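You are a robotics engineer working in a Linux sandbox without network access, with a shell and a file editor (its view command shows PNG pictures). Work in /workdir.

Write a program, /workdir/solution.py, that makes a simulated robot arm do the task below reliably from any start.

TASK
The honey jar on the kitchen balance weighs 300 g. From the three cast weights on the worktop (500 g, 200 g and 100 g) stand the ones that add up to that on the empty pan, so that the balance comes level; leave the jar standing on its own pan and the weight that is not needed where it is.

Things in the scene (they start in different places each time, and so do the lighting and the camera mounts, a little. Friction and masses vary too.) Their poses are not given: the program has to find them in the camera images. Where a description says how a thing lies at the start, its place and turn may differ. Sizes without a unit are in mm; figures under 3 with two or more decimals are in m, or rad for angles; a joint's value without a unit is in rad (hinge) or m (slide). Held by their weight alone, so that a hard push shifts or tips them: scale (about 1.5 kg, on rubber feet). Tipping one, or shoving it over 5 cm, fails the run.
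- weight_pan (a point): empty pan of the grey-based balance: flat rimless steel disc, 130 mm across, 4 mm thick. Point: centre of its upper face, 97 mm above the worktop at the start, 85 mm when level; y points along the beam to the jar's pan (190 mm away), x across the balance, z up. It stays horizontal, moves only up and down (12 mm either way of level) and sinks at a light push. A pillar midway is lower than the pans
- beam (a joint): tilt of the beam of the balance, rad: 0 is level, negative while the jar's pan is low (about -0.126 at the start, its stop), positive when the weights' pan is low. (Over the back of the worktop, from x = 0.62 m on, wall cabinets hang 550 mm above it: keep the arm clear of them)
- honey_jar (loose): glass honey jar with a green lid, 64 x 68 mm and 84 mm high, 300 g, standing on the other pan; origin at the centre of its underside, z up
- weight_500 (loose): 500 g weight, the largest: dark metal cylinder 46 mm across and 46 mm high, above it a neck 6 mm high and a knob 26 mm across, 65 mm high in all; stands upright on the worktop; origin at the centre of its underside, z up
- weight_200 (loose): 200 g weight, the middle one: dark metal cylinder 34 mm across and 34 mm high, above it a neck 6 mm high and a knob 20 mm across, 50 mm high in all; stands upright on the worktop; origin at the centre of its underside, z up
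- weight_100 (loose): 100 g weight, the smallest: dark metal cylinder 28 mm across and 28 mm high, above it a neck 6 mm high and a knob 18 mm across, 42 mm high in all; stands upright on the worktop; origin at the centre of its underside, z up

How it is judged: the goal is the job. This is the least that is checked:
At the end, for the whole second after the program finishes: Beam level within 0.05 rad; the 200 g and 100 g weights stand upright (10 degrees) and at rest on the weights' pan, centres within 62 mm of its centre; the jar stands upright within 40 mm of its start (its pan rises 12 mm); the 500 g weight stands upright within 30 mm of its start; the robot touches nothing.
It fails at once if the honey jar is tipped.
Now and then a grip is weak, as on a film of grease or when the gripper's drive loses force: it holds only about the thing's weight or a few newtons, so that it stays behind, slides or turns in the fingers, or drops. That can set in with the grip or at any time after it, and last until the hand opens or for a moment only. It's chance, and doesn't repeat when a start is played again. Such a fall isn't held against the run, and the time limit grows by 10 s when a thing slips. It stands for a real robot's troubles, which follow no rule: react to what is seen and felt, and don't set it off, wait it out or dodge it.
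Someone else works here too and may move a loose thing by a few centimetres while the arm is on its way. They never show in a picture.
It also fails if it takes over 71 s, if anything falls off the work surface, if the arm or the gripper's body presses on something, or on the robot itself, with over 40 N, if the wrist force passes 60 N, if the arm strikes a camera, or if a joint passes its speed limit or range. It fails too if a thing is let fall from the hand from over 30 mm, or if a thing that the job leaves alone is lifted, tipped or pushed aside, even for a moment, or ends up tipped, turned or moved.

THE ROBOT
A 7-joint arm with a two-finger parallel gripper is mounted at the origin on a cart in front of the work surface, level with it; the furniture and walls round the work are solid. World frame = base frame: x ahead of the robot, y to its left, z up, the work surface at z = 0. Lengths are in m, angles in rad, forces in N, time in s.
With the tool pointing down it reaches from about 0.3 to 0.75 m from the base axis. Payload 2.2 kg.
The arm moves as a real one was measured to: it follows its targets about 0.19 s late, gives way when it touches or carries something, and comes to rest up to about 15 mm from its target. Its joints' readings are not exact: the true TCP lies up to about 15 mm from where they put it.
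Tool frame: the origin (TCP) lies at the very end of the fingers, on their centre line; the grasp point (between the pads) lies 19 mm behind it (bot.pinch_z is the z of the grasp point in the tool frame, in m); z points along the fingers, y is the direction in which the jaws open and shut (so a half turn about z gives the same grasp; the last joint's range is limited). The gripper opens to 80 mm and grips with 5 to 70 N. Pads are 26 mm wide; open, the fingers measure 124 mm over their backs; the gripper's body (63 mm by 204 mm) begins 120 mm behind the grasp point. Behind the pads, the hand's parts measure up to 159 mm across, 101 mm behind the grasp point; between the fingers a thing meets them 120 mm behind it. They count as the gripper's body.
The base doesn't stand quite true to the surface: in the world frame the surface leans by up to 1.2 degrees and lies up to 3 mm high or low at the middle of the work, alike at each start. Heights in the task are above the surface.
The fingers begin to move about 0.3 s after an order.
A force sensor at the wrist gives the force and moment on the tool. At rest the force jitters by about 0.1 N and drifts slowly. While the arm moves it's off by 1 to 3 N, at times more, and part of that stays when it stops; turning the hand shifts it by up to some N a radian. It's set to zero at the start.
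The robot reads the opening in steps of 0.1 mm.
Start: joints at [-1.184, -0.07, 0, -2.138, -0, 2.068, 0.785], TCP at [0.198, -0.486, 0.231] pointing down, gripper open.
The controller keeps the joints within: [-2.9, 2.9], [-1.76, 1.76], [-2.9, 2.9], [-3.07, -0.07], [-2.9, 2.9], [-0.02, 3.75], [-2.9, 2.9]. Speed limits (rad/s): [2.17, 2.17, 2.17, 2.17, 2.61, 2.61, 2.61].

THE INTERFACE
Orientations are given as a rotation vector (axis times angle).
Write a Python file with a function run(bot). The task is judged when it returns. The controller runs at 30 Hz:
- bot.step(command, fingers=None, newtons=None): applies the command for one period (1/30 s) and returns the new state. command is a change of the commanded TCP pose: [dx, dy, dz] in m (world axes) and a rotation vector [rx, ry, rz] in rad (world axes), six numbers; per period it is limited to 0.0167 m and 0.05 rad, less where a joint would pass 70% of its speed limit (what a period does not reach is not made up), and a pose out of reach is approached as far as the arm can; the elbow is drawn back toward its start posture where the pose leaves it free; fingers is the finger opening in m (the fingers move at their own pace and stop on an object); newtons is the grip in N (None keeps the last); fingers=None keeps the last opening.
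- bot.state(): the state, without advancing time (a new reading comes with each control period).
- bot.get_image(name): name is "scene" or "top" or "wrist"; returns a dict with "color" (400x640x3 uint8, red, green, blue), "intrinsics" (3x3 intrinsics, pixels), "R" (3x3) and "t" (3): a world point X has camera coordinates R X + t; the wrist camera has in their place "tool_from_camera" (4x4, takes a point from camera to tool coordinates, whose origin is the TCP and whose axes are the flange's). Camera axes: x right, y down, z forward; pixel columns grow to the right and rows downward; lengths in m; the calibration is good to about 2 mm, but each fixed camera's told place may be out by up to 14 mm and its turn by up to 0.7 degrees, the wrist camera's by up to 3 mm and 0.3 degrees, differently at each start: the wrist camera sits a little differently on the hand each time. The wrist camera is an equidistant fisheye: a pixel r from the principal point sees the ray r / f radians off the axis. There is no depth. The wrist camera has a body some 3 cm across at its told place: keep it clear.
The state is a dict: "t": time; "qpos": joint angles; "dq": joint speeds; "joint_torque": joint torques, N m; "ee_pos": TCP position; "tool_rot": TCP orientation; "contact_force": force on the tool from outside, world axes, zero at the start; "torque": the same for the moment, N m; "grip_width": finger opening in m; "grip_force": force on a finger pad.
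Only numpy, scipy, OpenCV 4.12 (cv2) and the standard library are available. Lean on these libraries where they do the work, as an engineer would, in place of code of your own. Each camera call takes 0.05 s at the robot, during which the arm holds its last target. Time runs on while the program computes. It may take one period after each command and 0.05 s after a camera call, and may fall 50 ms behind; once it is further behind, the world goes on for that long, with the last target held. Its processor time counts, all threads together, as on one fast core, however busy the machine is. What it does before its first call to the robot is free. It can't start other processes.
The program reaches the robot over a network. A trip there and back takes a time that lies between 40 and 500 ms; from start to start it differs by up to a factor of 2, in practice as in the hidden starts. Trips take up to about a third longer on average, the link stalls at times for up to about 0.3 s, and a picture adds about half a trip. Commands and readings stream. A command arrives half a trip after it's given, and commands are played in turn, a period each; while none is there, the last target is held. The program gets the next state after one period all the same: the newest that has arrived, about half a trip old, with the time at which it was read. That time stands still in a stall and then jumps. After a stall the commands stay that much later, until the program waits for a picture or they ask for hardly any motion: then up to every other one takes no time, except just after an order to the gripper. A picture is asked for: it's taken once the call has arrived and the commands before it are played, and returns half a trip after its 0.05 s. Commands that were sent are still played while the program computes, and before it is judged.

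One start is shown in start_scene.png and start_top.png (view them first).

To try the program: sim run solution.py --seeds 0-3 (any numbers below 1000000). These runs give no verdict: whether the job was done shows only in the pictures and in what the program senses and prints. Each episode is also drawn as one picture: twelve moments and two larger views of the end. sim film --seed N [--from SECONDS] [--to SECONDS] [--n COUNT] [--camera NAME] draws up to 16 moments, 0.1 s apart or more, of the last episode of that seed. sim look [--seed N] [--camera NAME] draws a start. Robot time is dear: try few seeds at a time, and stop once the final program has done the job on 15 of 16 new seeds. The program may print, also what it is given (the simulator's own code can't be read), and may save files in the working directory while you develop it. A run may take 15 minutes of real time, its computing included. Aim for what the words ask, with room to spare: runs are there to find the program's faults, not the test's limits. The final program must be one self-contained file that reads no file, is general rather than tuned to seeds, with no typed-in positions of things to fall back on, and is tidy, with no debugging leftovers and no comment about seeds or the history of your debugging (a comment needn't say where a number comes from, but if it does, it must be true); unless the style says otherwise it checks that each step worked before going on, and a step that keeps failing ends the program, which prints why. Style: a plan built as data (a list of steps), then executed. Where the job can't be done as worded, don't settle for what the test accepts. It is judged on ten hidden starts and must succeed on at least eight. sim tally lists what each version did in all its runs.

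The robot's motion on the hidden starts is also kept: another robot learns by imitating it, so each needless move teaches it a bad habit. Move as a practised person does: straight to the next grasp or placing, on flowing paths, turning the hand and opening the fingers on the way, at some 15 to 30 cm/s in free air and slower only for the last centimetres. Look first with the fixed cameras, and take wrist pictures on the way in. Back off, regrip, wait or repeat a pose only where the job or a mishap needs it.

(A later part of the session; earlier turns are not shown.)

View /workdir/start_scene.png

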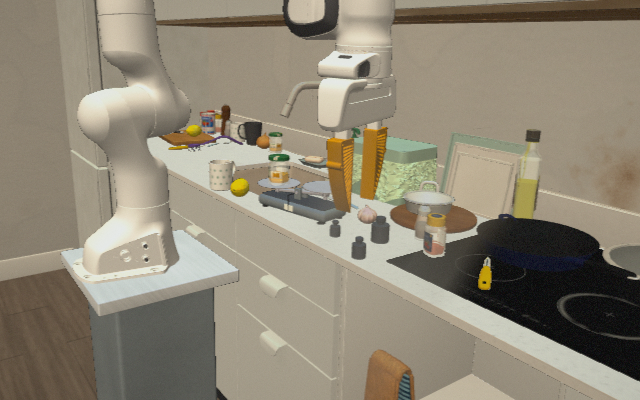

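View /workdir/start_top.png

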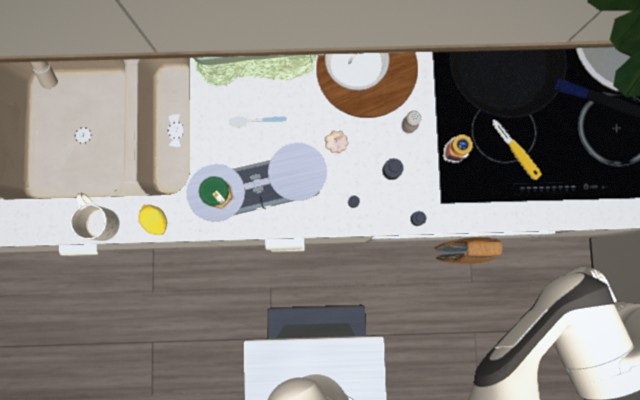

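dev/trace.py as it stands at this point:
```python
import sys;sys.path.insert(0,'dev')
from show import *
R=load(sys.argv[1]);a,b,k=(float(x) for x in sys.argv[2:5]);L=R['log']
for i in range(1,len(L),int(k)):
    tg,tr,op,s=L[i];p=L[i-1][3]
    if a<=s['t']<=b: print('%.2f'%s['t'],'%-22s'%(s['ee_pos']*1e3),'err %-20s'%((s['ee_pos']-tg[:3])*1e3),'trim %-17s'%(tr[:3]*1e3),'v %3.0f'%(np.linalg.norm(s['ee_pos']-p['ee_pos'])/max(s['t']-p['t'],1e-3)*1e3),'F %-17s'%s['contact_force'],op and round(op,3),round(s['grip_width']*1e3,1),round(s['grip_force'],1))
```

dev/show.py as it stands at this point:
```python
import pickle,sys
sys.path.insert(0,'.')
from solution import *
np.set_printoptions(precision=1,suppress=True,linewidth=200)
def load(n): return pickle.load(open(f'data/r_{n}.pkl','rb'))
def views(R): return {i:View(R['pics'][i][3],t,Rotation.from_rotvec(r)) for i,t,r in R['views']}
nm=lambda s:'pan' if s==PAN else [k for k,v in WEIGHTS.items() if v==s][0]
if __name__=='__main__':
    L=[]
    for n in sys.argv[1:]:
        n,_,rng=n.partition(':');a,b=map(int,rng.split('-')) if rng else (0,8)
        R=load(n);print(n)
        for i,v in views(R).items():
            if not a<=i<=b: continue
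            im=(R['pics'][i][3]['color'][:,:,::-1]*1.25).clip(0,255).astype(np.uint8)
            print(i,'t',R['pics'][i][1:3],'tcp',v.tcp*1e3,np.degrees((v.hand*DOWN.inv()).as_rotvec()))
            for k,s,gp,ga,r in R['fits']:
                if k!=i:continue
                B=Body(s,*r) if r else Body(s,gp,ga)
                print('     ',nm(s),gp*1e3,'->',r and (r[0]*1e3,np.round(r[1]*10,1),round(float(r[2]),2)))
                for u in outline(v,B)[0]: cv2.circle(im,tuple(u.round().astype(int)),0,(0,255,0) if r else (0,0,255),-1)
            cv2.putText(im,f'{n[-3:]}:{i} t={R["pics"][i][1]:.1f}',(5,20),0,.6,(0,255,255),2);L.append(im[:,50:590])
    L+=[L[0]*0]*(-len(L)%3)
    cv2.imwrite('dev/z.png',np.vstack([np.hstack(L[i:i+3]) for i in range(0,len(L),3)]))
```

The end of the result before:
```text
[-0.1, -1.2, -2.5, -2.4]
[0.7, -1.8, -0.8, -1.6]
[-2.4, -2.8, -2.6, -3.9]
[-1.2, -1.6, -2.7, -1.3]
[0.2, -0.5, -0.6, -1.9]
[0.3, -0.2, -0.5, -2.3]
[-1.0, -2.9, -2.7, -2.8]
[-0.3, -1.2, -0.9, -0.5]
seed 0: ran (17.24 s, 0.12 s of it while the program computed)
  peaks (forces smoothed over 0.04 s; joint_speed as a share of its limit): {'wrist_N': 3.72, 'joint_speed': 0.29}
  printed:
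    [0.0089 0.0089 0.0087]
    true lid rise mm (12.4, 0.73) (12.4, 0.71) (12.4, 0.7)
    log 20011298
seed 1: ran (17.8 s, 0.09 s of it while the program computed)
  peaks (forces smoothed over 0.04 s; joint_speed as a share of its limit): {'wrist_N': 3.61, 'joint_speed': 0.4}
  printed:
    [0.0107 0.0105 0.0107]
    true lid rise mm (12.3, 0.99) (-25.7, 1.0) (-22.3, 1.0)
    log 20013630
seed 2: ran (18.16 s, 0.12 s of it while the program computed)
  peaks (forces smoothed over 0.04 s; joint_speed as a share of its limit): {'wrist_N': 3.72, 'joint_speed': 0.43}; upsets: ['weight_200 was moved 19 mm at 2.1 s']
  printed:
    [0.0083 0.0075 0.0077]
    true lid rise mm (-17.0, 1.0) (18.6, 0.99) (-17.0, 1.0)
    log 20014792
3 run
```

```bash
cd /workdir; python3 dev/trace.py 20013630 1.5 13 3 | cut -c1-140; python3 dev/show.py 20013630 20014792
```

View /workdir/dev/z.png

```text
1.59 [ 355.1 -320.8  170.9] err [-40.1 -35.8  16.2]  trim [-6.6  4.8  0.1]  v 254 F [-0.8  1.9 -0.8]  0.06 60.0 0.0
1.69 [ 369.4 -300.7  163.7] err [-43.3 -33.5  16.3]  trim [-6.1  3.8 -0. ]  v 258 F [-0.4  0.2 -0.1]  0.06 60.0 0.0
1.79 [ 384.6 -281.5  155.7] err [-45.5 -32.   16. ]  trim [-5.   2.6  0. ]  v 257 F [-1.4  1.6  0.6]  0.06 60.0 0.0
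1.89 [ 400.9 -263.2  147.7] err [-46.5 -31.3  16.1]  trim [-3.8  1.4  0.3]  v 257 F [-0.1  0.3  1.4]  0.06 60.0 0.0
1.99 [ 417.1 -244.9  139.3] err [-45.6 -28.6  15.5]  trim [-2.6  0.2  0.6]  v 258 F [-0.4  0.9 -0.4]  0.06 60.0 0.0
2.22 [ 455.8 -211.8  127.7] err [-24.6   3.1   5.6]  trim [-1.7 -1.   0.3]  v 168 F [ 2.4  2.2 -0.9]  0.06 60.0 0.0
2.32 [ 463.3 -207.5  125. ] err [-36.5   1.6  10.2]  trim [-1.2 -2.2 -0.1]  v  64 F [0.4 1.6 0. ]     0.06 60.0 0.0
2.42 [ 472.4 -209.9  124.3] err [-44.4 -12.8  20.4]  trim [-0.8 -3.3 -0.3]  v 118 F [-0.8 -0.3  0.8]  0.06 60.0 0.0
2.52 [ 487.7 -210.1  122.3] err [-42.1 -24.5  30.6]  trim [-0.4 -3.9 -0.8]  v 170 F [-0.5  0.1  2.2]  0.06 60.0 0.0
2.62 [ 504.9 -203.4  115.1] err [-32.5 -24.9  36.7]  trim [-0.1 -4.3 -1.4]  v 216 F [1.1 0.4 2.4]     0.06 60.0 0.0
2.84 [ 534.4 -178.7   85.1] err [-5.2 -2.1 23.7]     trim [-0.1 -4.7 -1.6]  v 175 F [ 1.5  1.4 -0.7]  0.06 60.0 0.0
2.94 [ 538.5 -174.4   75. ] err [-1.8  1.9 30. ]     trim [-0.  -5.2 -1.8]  v  97 F [0.4 1.2 0.8]     0.06 60.0 0.0
3.04 [ 538.3 -175.4   64. ] err [-2.2  0.8 30.8]     trim [ 0.1 -5.6 -1.8]  v 128 F [0.1 0.5 0.4]     0.06 60.0 0.0
3.14 [ 537.  -178.3   49.2] err [-3.6 -2.2 23.1]     trim [ 0.5 -5.4 -1.8]  v 159 F [0.1 0.6 0.5]     0.06 60.0 0.0
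3.24 [ 536.1 -179.9   33.7] err [-4.5 -3.9 12.1]     trim [ 1.2 -4.8 -1.8]  v 149 F [ 0.2  1.  -1.5]  0.0 60.0 0.0
3.34 [ 535.6 -179.8   21.5] err [-5.  -3.7  3.8]     trim [ 2.1 -4.1 -1.6]  v 105 F [-0.5  0.5 -1.3]  0.0 60.0 0.0
3.44 [ 536.1 -178.8   14.1] err [-4.5 -2.7 -3.5]     trim [ 3.  -3.6 -1. ]  v  62 F [0.3 0.4 0.3]     0.0 60.0 0.0
3.54 [ 537.2 -177.5   10.4] err [-3.4 -1.5 -7.2]     trim [ 3.7 -3.3  0.1]  v  31 F [-0.1  0.8 -1.1]  0.0 59.7 0.0
3.64 [ 538.5 -176.6    9.7] err [-2.1 -0.5 -7.9]     trim [ 4.1 -3.1  1.3]  v  15 F [ 0.6  0.7 -0.4]  0.0 52.3 0.0
3.74 [ 539.8 -176.     9.8] err [-0.8  0.1 -7.9]     trim [ 4.3 -3.1  2.5]  v  12 F [ 0.5  1.  -0.2]  0.0 42.6 0.0
3.84 [ 540.6 -176.     9.8] err [ 0.   0.1 -7.9]     trim [ 4.4 -3.1  3.7]  v   6 F [-0.2  1.4  0. ]  0.0 32.7 5.8
3.94 [ 540.7 -176.1    9.8] err [  0.1  -0.  -11.2]  trim [ 4.3 -3.1  4.9]  v   1 F [-0.5  1.3  0.3]  0.0 31.5 24.9
4.04 [ 540.9 -176.3   10. ] err [  0.2  -0.2 -22.7]  trim [ 4.3 -3.1  6.1]  v   5 F [ 0.1  1.2 -2.2]  0.0 31.5 24.9
4.14 [ 541.8 -177.1   12.3] err [  1.1  -1.  -40.1]  trim [ 4.2 -3.   7.2]  v  40 F [ 0.9  1.1 -2.5]  0.0 31.5 24.9
4.24 [ 541.5 -177.6   19.6] err [  0.9  -1.9 -58.4]  trim [ 4.  -2.7  7.5]  v  95 F [ 0.2  0.5 -3.8]  0.0 31.5 24.9
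4.34 [ 541.2 -177.9   34.7] err [  0.8  -7.  -68.7]  trim [ 3.9 -2.4  7.5]  v 181 F [ 0.3  0.4 -3.2]  0.0 31.5 24.9
4.44 [ 541.7 -178.7   58.3] err [  1.7 -18.9 -66.1]  trim [ 3.7 -2.   7.6]  v 258 F [ 0.1 -0.3 -2.2]  0.0 31.5 24.9
4.54 [ 543.  -176.    86.4] err [  3.6 -32.7 -52.2]  trim [ 3.4 -1.7  7.6]  v 289 F [ 1.4 -0.6 -0.8]  0.0 31.5 24.9
4.64 [ 544.1 -166.5  113.2] err [  5.7 -45.7 -33.9]  trim [ 2.7 -1.6  7.7]  v 278 F [ 1.6 -0.8 -0.8]  0.0 31.5 24.9
4.74 [ 545.1 -150.5  134.2] err [  7.6 -55.5 -15.6]  trim [ 1.9 -1.5  7.7]  v 259 F [ 1.3 -0.3 -0.4]  0.0 31.5 24.9
4.84 [ 546.1 -128.6  147.5] err [  9.7 -59.6  -1.3]  trim [ 0.7 -1.4  7.5]  v 259 F [ 0.8  0.2 -0.5]  0.0 31.5 24.9
4.94 [ 546.6 -102.3  152.8] err [ 11.1 -58.3   8.6]  trim [-0.5 -1.3  6.9]  v 274 F [ 0.5 -0.1 -0.6]  0.0 31.5 24.9
5.17 [542.6 -42.1 148.9]    err [ 6.8 -8.9  9.4]     trim [-1.7 -1.6  6.2]  v 266 F [ 0.1  2.1 -1.4]  0.0 31.5 24.9
5.27 [539.7 -27.2 144.4]    err [ 2.2 -2.  11.1]     trim [-2.7 -2.4  5.4]  v 111 F [ 0.3  3.  -2.8]  0.0 31.5 24.9
5.37 [536.5 -24.3 140.5]    err [ -1.4 -10.6  18.5]  trim [-3.  -3.6  4.9]  v  55 F [ 0.1  0.6 -1.5]  0.0 31.5 24.9
5.47 [533.4 -23.2 134.7]    err [ -4.6 -14.7  25.5]  trim [-2.5 -4.5  4.7]  v  76 F [-0.1 -0.4 -1.2]  0.0 31.5 24.9
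5.57 [531.8 -18.6 125.4]    err [ -6.2 -10.8  25.1]  trim [-1.5 -4.6  4.9]  v 120 F [ 1.7  0.5 -0.6]  0.0 31.5 24.9
5.67 [531.1 -12.1 113.3]    err [-7.  -4.3 19. ]     trim [-0.4 -4.2  5.2]  v 143 F [ 0.4  0.4 -2.1]  0.0 31.5 24.9
5.77 [531.1  -7.9 102.1]    err [-6.9 -0.1 11.6]     trim [ 0.8 -4.1  5.2]  v  94 F [-0.4  0.9  0.4]  0.0 31.5 24.9
5.87 [532.4  -7.5  95.7]    err [-5.7  0.4  5.1]     trim [ 1.9 -4.2  5.3]  v  54 F [-0.2  0.9  0.7]  0.0 31.5 24.9
5.97 [533.4  -8.2  92.1]    err [-4.6 -0.4  1.5]     trim [ 2.8 -4.1  5.3]  v  29 F [-0.9  0.9  0.6]  0.06 31.5 24.9
6.07 [534.1  -8.9  90.9]    err [-3.9 -1.1  0.4]     trim [ 3.6 -4.   5.3]  v   9 F [-0.   0.8  1.1]  0.06 31.5 24.9
6.17 [534.6  -9.2  91. ]    err [-3.4 -1.4  0.4]     trim [ 4.2 -3.7  5.2]  v   4 F [-0.5  0.7  1.1]  0.06 31.5 24.9
6.27 [534.9  -9.3  91. ]    err [-3.1 -1.5  0.4]     trim [ 4.8 -3.5  5.1]  v   3 F [-0.3  0.8  0.3]  0.06 33.8 0.7
6.37 [535.4  -9.6  90.9]    err [-2.7 -1.8 -3. ]     trim [ 5.3 -3.1  5. ]  v   6 F [-0.7  2.8  4. ]  0.06 42.4 2.8
6.47 [536.3  -9.1  91.4]    err [ -1.8  -1.3 -14.2]  trim [ 5.7 -2.9  5. ]  v   3 F [-0.2  1.6  1.2]  0.06 52.2 1.0
6.57 [539.2  -9.   93.7]    err [  1.1  -1.2 -31.5]  trim [ 5.7 -2.7  5. ]  v  52 F [-0.1  1.1 -0.8]  0.06 58.9 0.0
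6.67 [543.   -9.8 101.1]    err [  4.9  -2.  -44.5]  trim [ 5.  -2.4  5. ]  v 101 F [-0.1  0.2 -0.7]  0.06 59.9 0.0
6.90 [547.9 -12.6 143.1]    err [ 10.1  -4.3 -17.3]  trim [ 3.8 -1.8  4.9]  v 200 F [0.7 0.1 0.2]     0.054 60.0 0.0
7.00 [548.5 -12.9 159.1]    err [ 13.9   2.7 -11.4]  trim [ 2.6 -0.9  4.8]  v 129 F [0.4 0.2 1.5]     0.054 60.0 0.0
7.10 [546.4 -13.2 166.9]    err [ 18.3  17.4 -11.3]  trim [ 1.4 -0.3  4.5]  v  71 F [-0.   1.7  0.5]  0.054 60.0 0.0
7.20 [541.3 -18.  171.6]    err [ 23.   35.1 -12.4]  trim [0.3 0.1 4.3]     v 101 F [-0.1  1.8 -0.3]  0.054 60.0 0.0
7.30 [534.3 -29.5 175.3]    err [ 26.4  47.2 -11.9]  trim [-0.7  0.5  4.4]  v 161 F [ 0.5  0.7 -0.7]  0.054 55.9 0.0
7.40 [525.9 -48.4 179.4]    err [28.4 52.  -9.6]     trim [-1.5  1.   4.9]  v 235 F [0.4 0.7 0.1]     0.054 54.2 0.0
7.50 [515.8 -72.7 183.5]    err [28.7 51.6 -6.4]     trim [-2.3  1.5  5.4]  v 277 F [0.6 0.1 1.1]     0.054 54.0 0.0
7.60 [505.  -98.7 187.1]    err [28.3 49.4 -3. ]     trim [-3.3  2.   5.8]  v 284 F [ 0.2  0.5 -0.3]  0.054 54.0 0.0
7.70 [ 493.2 -123.7  189.9] err [26.9 48.1  1.1]     trim [-4.2  2.5  5.9]  v 275 F [-0.  -0.5  0.6]  0.054 54.0 0.0
7.80 [ 481.2 -147.2  192.1] err [25.2 48.2  7.4]     trim [-4.9  2.7  5.7]  v 260 F [-0.7  0.1  1.7]  0.054 54.0 0.0
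7.90 [ 469.8 -169.8  193.4] err [23.8 48.3 16.4]     trim [-5.4  3.   5. ]  v 251 F [-0.2  0.6  0.8]  0.054 54.0 0.0
8.00 [ 459.2 -192.4  192.2] err [22.4 46.6 27.3]     trim [-5.6  3.3  4. ]  v 251 F [-0.4  1.1  1.5]  0.054 54.0 0.0
8.10 [ 447.3 -214.2  185.8] err [18.2 42.6 38.1]     trim [-5.6  3.7  2.8]  v 261 F [-0.6  0.7  1.7]  0.054 54.0 0.0
8.20 [ 434.5 -234.1  173.5] err [11.2 35.9 47.4]     trim [-4.9  3.9  1.9]  v 269 F [-0.   1.8 -0. ]  0.054 54.0 0.0
8.30 [ 423.9 -251.8  156.6] err [ 4.2 26.4 54.9]     trim [-3.7  3.9  1.2]  v 268 F [-1.2  1.3  1.7]  0.054 54.0 0.0
8.40 [ 416.1 -266.1  135.8] err [-1.9 16.1 59.6]     trim [-2.5  4.   0.8]  v 264 F [ 0.4 -0.4  1.3]  0.054 54.0 0.0
8.62 [ 410.5 -278.2   80. ] err [-8.4  3.4 15.7]     trim [-1.3  3.7  0.6]  v 256 F [ 0.4  1.3 -1.3]  0.054 54.0 0.0
8.72 [ 408.8 -279.    61.3] err [-13.6  -1.1   2.1]  trim [-0.1  3.   0.7]  v 152 F [ 0.4  0.3 -2.1]  0.054 54.0 0.0
8.82 [ 409.6 -277.5   53.8] err [-14.3  -1.2   8.8]  trim [1.1 2.2 1.9]     v  58 F [-0.4 -0.6 -1.1]  0.054 54.0 0.0
8.93 [ 415.2 -273.2   52.5] err [-9.2  2.6 19.7]     trim [2.3 1.7 2.4]     v  78 F [-0.4  1.  -0. ]  0.054 54.0 0.0
9.03 [ 420.5 -269.4   48.7] err [-4.   6.2 23.8]     trim [3.1 0.6 2.4]     v  79 F [0.4 0.4 0.5]     0.054 54.0 0.0
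9.12 [ 423.5 -267.8   40.2] err [-1.1  7.8 21.1]     trim [ 3.3 -0.6  2.3]  v 100 F [0.2 1.  0.9]     0.0 54.0 0.0
9.22 [ 423.7 -267.6   29.7] err [-0.9  8.  14.6]     trim [ 3.4 -1.8  2.3]  v 106 F [1.3 1.  0.1]     0.0 54.0 0.0
9.32 [ 422.5 -268.5   20.3] err [-2.2  7.   5.2]     trim [ 3.7 -3.   2.2]  v  88 F [ 0.   0.8 -0.1]  0.0 54.0 0.0
9.43 [ 421.1 -270.4   14.1] err [-3.5  5.2 -1. ]     trim [ 4.3 -4.   2.3]  v  55 F [-0.   0.9 -0.7]  0.0 53.7 0.0
9.53 [ 420.7 -272.4   11.7] err [-3.9  3.2 -3.5]     trim [ 5.  -4.7  2.8]  v  24 F [-0.1  0.7 -0.4]  0.0 46.3 0.0
9.62 [ 421.6 -274.3   11.9] err [-3.   1.2 -3.2]     trim [ 5.6 -5.1  3.4]  v  23 F [0.2 0.4 0.4]     0.0 36.6 0.0
9.72 [ 423.1 -275.7   13. ] err [-1.5 -0.1 -2.1]     trim [ 5.9 -5.1  3.9]  v  22 F [ 0.4  0.7 -1. ]  0.0 26.7 3.7
9.82 [ 423.9 -276.1   13.4] err [-0.7 -0.5 -5. ]     trim [ 6.1 -5.   4.2]  v   7 F [ 0.1  0.6 -0.7]  0.0 25.2 25.0
9.93 [ 424.4 -276.    13.6] err [ -0.2  -0.5 -16.5]  trim [ 6.2 -5.   4.5]  v   8 F [-0.5  0.9 -1.2]  0.0 25.2 25.0
10.03 [ 425.9 -276.7   15. ] err [  1.3  -1.2 -34.8]  trim [ 6.1 -4.8  4.6]  v  22 F [ 0.4  0.5 -1.5]  0.0 25.2 25.0
10.12 [ 426.2 -276.3   19.8] err [  1.5  -1.4 -55.5]  trim [ 5.8 -4.6  4.6]  v  69 F [ 0.4  0.5 -1.8]  0.0 25.2 25.0
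10.22 [ 427.3 -276.2   32.4] err [  1.1  -8.  -64.6]  trim [ 5.4 -4.5  4.6]  v 158 F [ 0.5  0.5 -2.1]  0.0 25.2 25.0
10.32 [ 429.2 -276.2   53.8] err [  0.  -21.5 -60.4]  trim [ 4.7 -4.4  4.6]  v 238 F [ 1.4 -1.1 -1.2]  0.0 25.2 25.0
10.43 [ 431.6 -273.5   79.3] err [ -2.2 -39.4 -48.2]  trim [ 3.6 -4.4  4.6]  v 261 F [ 0.1 -1.1 -0.2]  0.0 25.2 25.0
10.53 [ 435.  -263.4  102.9] err [ -4.1 -53.3 -33.1]  trim [ 2.4 -4.6  4.7]  v 261 F [-0.2 -1.9 -0.3]  0.0 25.2 25.0
10.62 [ 440.3 -246.   121.7] err [ -4.3 -60.9 -19.4]  trim [ 1.2 -4.3  4.8]  v 266 F [ 1.7 -1.2 -1.3]  0.0 25.2 25.0
10.72 [ 445.9 -222.2  133.7] err [ -4.3 -62.3  -9.8]  trim [-0.  -3.9  4.8]  v 279 F [-0.1 -0.1 -0.4]  0.0 25.2 25.0
10.82 [ 450.5 -195.   139.9] err [ -5.2 -60.4  -4.5]  trim [-1.2 -3.7  4.7]  v 284 F [-0.6  1.9  0.3]  0.0 25.2 25.0
10.93 [ 454.6 -167.3  142.2] err [ -6.8 -58.1  -1.8]  trim [-2.3 -3.4  4.8]  v 277 F [ 0.9  0.7 -0.2]  0.0 25.2 25.0
11.03 [ 458.1 -140.8  142.8] err [ -8.8 -57.   -0.1]  trim [-3.1 -3.3  5. ]  v 264 F [-1.1 -0.  -0.5]  0.0 25.2 25.0
11.12 [ 461.7 -115.5  142.9] err [-10.9 -57.    2.5]  trim [-3.6 -3.3  5.3]  v 252 F [ 0.2  0.7 -1.3]  0.0 25.2 25.0
11.22 [465.7 -90.9 143.1]    err [-12.3 -57.4   7.1]  trim [-3.7 -3.3  5.4]  v 247 F [ 0.1  1.5 -0.6]  0.0 25.2 25.0
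11.32 [470.7 -66.6 143.1]    err [-11.  -49.1  11.9]  trim [-3.7 -3.4  5.2]  v 248 F [ 0.3  1.8 -0.5]  0.0 25.2 25.0
11.55 [474.6 -18.7 134.2]    err [-8.  -5.3  1.6]     trim [-2.7 -3.6  4.8]  v 142 F [ 0.2  2.3 -0.5]  0.0 25.2 25.0
11.65 [474.3 -13.4 131.1]    err [-10.5  -8.7   0.5]  trim [-1.5 -4.1  4.7]  v  31 F [ 0.2  1.  -1.4]  0.0 25.2 25.0
11.75 [474.7 -13.2 131.1]    err [-12.9 -21.4   8.5]  trim [-0.3 -4.4  5. ]  v  16 F [-0.1  0.1 -1.2]  0.0 25.2 25.0
11.85 [478.6 -11.  132.5]    err [-10.5 -26.2  21. ]  trim [ 0.7 -4.2  5. ]  v  64 F [-0.5 -0.8  0.6]  0.0 25.2 25.0
11.95 [483.2  -2.9 130.3]    err [ -6.1 -19.   27.2]  trim [ 1.2 -4.   4.9]  v 114 F [ 1.3 -0.3  1.1]  0.0 25.2 25.0
12.05 [484.3   7.7 121.3]    err [-5.  -8.4 24.3]     trim [ 1.7 -3.9  5. ]  v 148 F [ 1.1  1.1 -0.5]  0.0 25.2 25.0
12.15 [484.5  14.2 109.6]    err [-4.8 -1.9 15.9]     trim [ 2.5 -3.7  5.2]  v 126 F [ 0.5  1.3 -1.5]  0.0 25.2 25.0
12.25 [484.8  15.5 100.2]    err [-4.5 -0.6  6.4]     trim [ 3.3 -3.5  5.2]  v  87 F [-0.6  1.   1.7]  0.0 25.2 25.0
12.35 [484.8  15.4  94.1]    err [-4.5 -0.7  0.3]     trim [ 4.1 -3.4  5.2]  v  49 F [ 0.7  0.4 -0.6]  0.054 25.2 25.0
12.45 [484.9  15.2  91.7]    err [-4.5 -0.9 -2. ]     trim [ 4.9 -3.3  5.4]  v  13 F [0.1 0.5 0.2]     0.054 25.2 25.0
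12.55 [485.2  15.2  91.8]    err [-4.2 -0.9 -2. ]     trim [ 5.7 -3.1  5.8]  v   5 F [0.  0.5 0.6]     0.054 25.2 25.0
12.65 [485.9  15.2  92.3]    err [-3.4 -0.8 -1.4]     trim [ 6.4 -2.9  6.1]  v  10 F [-0.   0.7  0.7]  0.054 27.5 1.1
12.75 [487.   15.5  92.9]    err [-2.4 -0.6 -2. ]     trim [ 6.9 -2.8  6.3]  v  13 F [-0.2  0.2  0.5]  0.054 36.0 0.0
12.85 [487.9  15.8  93.5]    err [ -1.5  -0.3 -10.4]  trim [ 7.2 -2.7  6.4]  v  11 F [0.3 0.6 0.2]     0.054 45.9 0.0
12.95 [490.   16.   95.1]    err [  0.7  -0.1 -25.8]  trim [ 7.2 -2.7  6.4]  v  44 F [0.2 0.6 0. ]     0.054 52.8 0.0
20013630
1 t (1.9917, 2.1167) tcp [ 425.8 -237.2  136.5] [ 0.3 -0.4 -7.7]
      500 [ 430.9 -119.1    0.1] -> (array([ 441.7, -147.3,    5. ]), array([ 0., -0., 10.]), 1.0)
      200 [ 527.8 -150.     0. ] -> (array([ 538.4, -177.5,    8.7]), array([-0.,  0., 10.]), 0.99)
      100 [ 413.  -249.8    0. ] -> (array([ 424.2, -279. ,    4.5]), array([ 0.,  0., 10.]), 0.86)
2 t (2.6167, 2.7417) tcp [ 512.2 -198.   109.2] [-0.7 -0.5 10.7]
      500 [ 441.7 -147.3    5. ] -> None
      200 [ 538.4 -177.5    8.7] -> (array([ 540.6, -176.1,    9.7]), array([-0.,  0., 10.]), 0.96)
      100 [ 424.2 -279.     4.5] -> (array([ 417.7, -282.9,   -5.9]), array([ 0.,  0., 10.]), 0.91)
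3 t (5.0083, 5.1333) tcp [544.9 -71.2 152.3] [-0.2 -0.5 -2.9]
      pan [509.5  -2.7 101.9] -> (array([513.4,   0.5,  96.3]), array([ 0.,  0., 10.]), 0.79)
4 t (6.7333, 6.8667) tcp [545.9 -11.1 120.1] [ -0.2  -0.5 -16.5]
      200 [538.1  -7.8  90.3] -> (array([536.4,  -8.1, 100.1]), array([ 0.,  0., 10.]), 0.81)
5 t (8.4667, 8.5917) tcp [ 412.2 -274.3  108.2] [ 0.1 -0.3 -1.6]
      500 [ 441.7 -147.3    5. ] -> (array([ 440.3, -143.9,    3.1]), array([ 0., -0., 10.]), 1.0)
      100 [ 417.7 -282.9   -5.9] -> (array([ 424.6, -275.6,    7.1]), array([ 0.,  0., 10.]), 0.93)
6 t (11.325, 11.45) tcp [471.9 -55.3 141.7] [ -0.6  -0.2 -14.5]
      200 [536.4  -8.1 100.1] -> (array([534.9,  -9. , 103.8]), array([ 0., -0., 10.]), 1.0)
      pan [513.4   0.5  96.3] -> (array([514. ,   2.5,  99.6]), array([-0.,  0., 10.]), 0.95)
7 t (13.15, 13.2833) tcp [498.6  14.8 124.1] [ -0.1  -0.4 -25. ]
      100 [489.3  16.1  87.6] -> (array([489.1,  14.7,  89.7]), array([ 0.,  0., 10.]), 0.86)
8 t (13.95, 14.075) tcp [492.3  15.2 194.2] [ -0.1  -0.3 -25.5]
      pan [514.    2.5  99.6] -> (array([517.9,   1.5,  88.9]), array([-0.,  0., 10.]), 1.0)
20014792
1 t (2.1, 2.2917) tcp [ 371.1 -206.3  139.9] [-0.2 -0.3  3.4]
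      500 [ 435.6 -238.8    0.1] -> (array([ 425.5, -253.3,   -1.3]), array([ 0.,  0., 10.]), 0.89)
      200 [ 450.2 -101.8    0. ] -> (array([ 455.9, -124.7,    1.2]), array([ 0., -0., 10.]), 1.0)
      100 [ 504.2 -206.4    0. ] -> (array([ 494.7, -219.7,   -1.4]), array([ 0.,  0., 10.]), 0.97)
2 t (2.7917, 2.9833) tcp [ 433.9 -146.1   99.6] [-0.7 -0.6 27.8]
      500 [ 425.5 -253.3   -1.3] -> None
      200 [ 455.9 -124.7    1.2] -> (array([ 456.2, -123.8,    0.9]), array([ 0.,  0., 10.]), 0.96)
      100 [ 494.7 -219.7   -1.4] -> (array([ 494.1, -223.2,   -5.8]), array([ 0.,  0., 10.]), 0.75)
3 t (5.1833, 5.3667) tcp [492.2 -66.5 144.5] [-0.9 -0.9 18.3]
      pan [495.9  -4.6  95.8] -> (array([497.3,  -3.3,  97. ]), array([-0.,  0., 10.]), 0.96)
4 t (7.0333, 7.225) tcp [532.8  -7.1 126.6] [-0.3 -0.5  2. ]
      200 [523.3  -3.7  91. ] -> (array([528.1,  -5.6, 101.2]), array([ 0.,  0., 10.]), 0.87)
5 t (8.5583, 8.75) tcp [ 492.6 -219.5  111.4] [ 0.3 -0.1  0.1]
      500 [ 425.5 -253.3   -1.3] -> (array([ 426.3, -251.3,    8. ]), array([ 0.,  0., 10.]), 0.75)
      100 [ 494.1 -223.2   -5.8] -> (array([ 492.6, -217.9,    0.3]), array([ 0.,  0., 10.]), 0.89)
6 t (11.2167, 11.4) tcp [488.7 -68.5 145. ] [-0.3 -0.2 -2.1]
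      200 [528.1  -5.6 101.2] -> (array([527.5,  -7.8,  99.6]), array([ 0.,  0., 10.]), 0.94)
      pan [497.3  -3.3  97. ] -> (array([497. ,  -4.1,  96.9]), array([-0.,  0., 10.]), 0.94)
7 t (13.0667, 13.2583) tcp [484.6  -1.7 120.9] [-0.1 -0.4 -6.3]
      100 [475.9  -1.5  84.9] -> (array([471.6,  -3.6,  88.5]), array([ 0.,  0., 10.]), 0.72)
8 t (13.925, 14.1083) tcp [480.2  -2.  190.4] [-0.1 -0.2 -6.4]
      pan [497.   -4.1  96.9] -> (array([499.2,  -3.8,  88.6]), array([-0.,  0., 10.]), 0.99)
```

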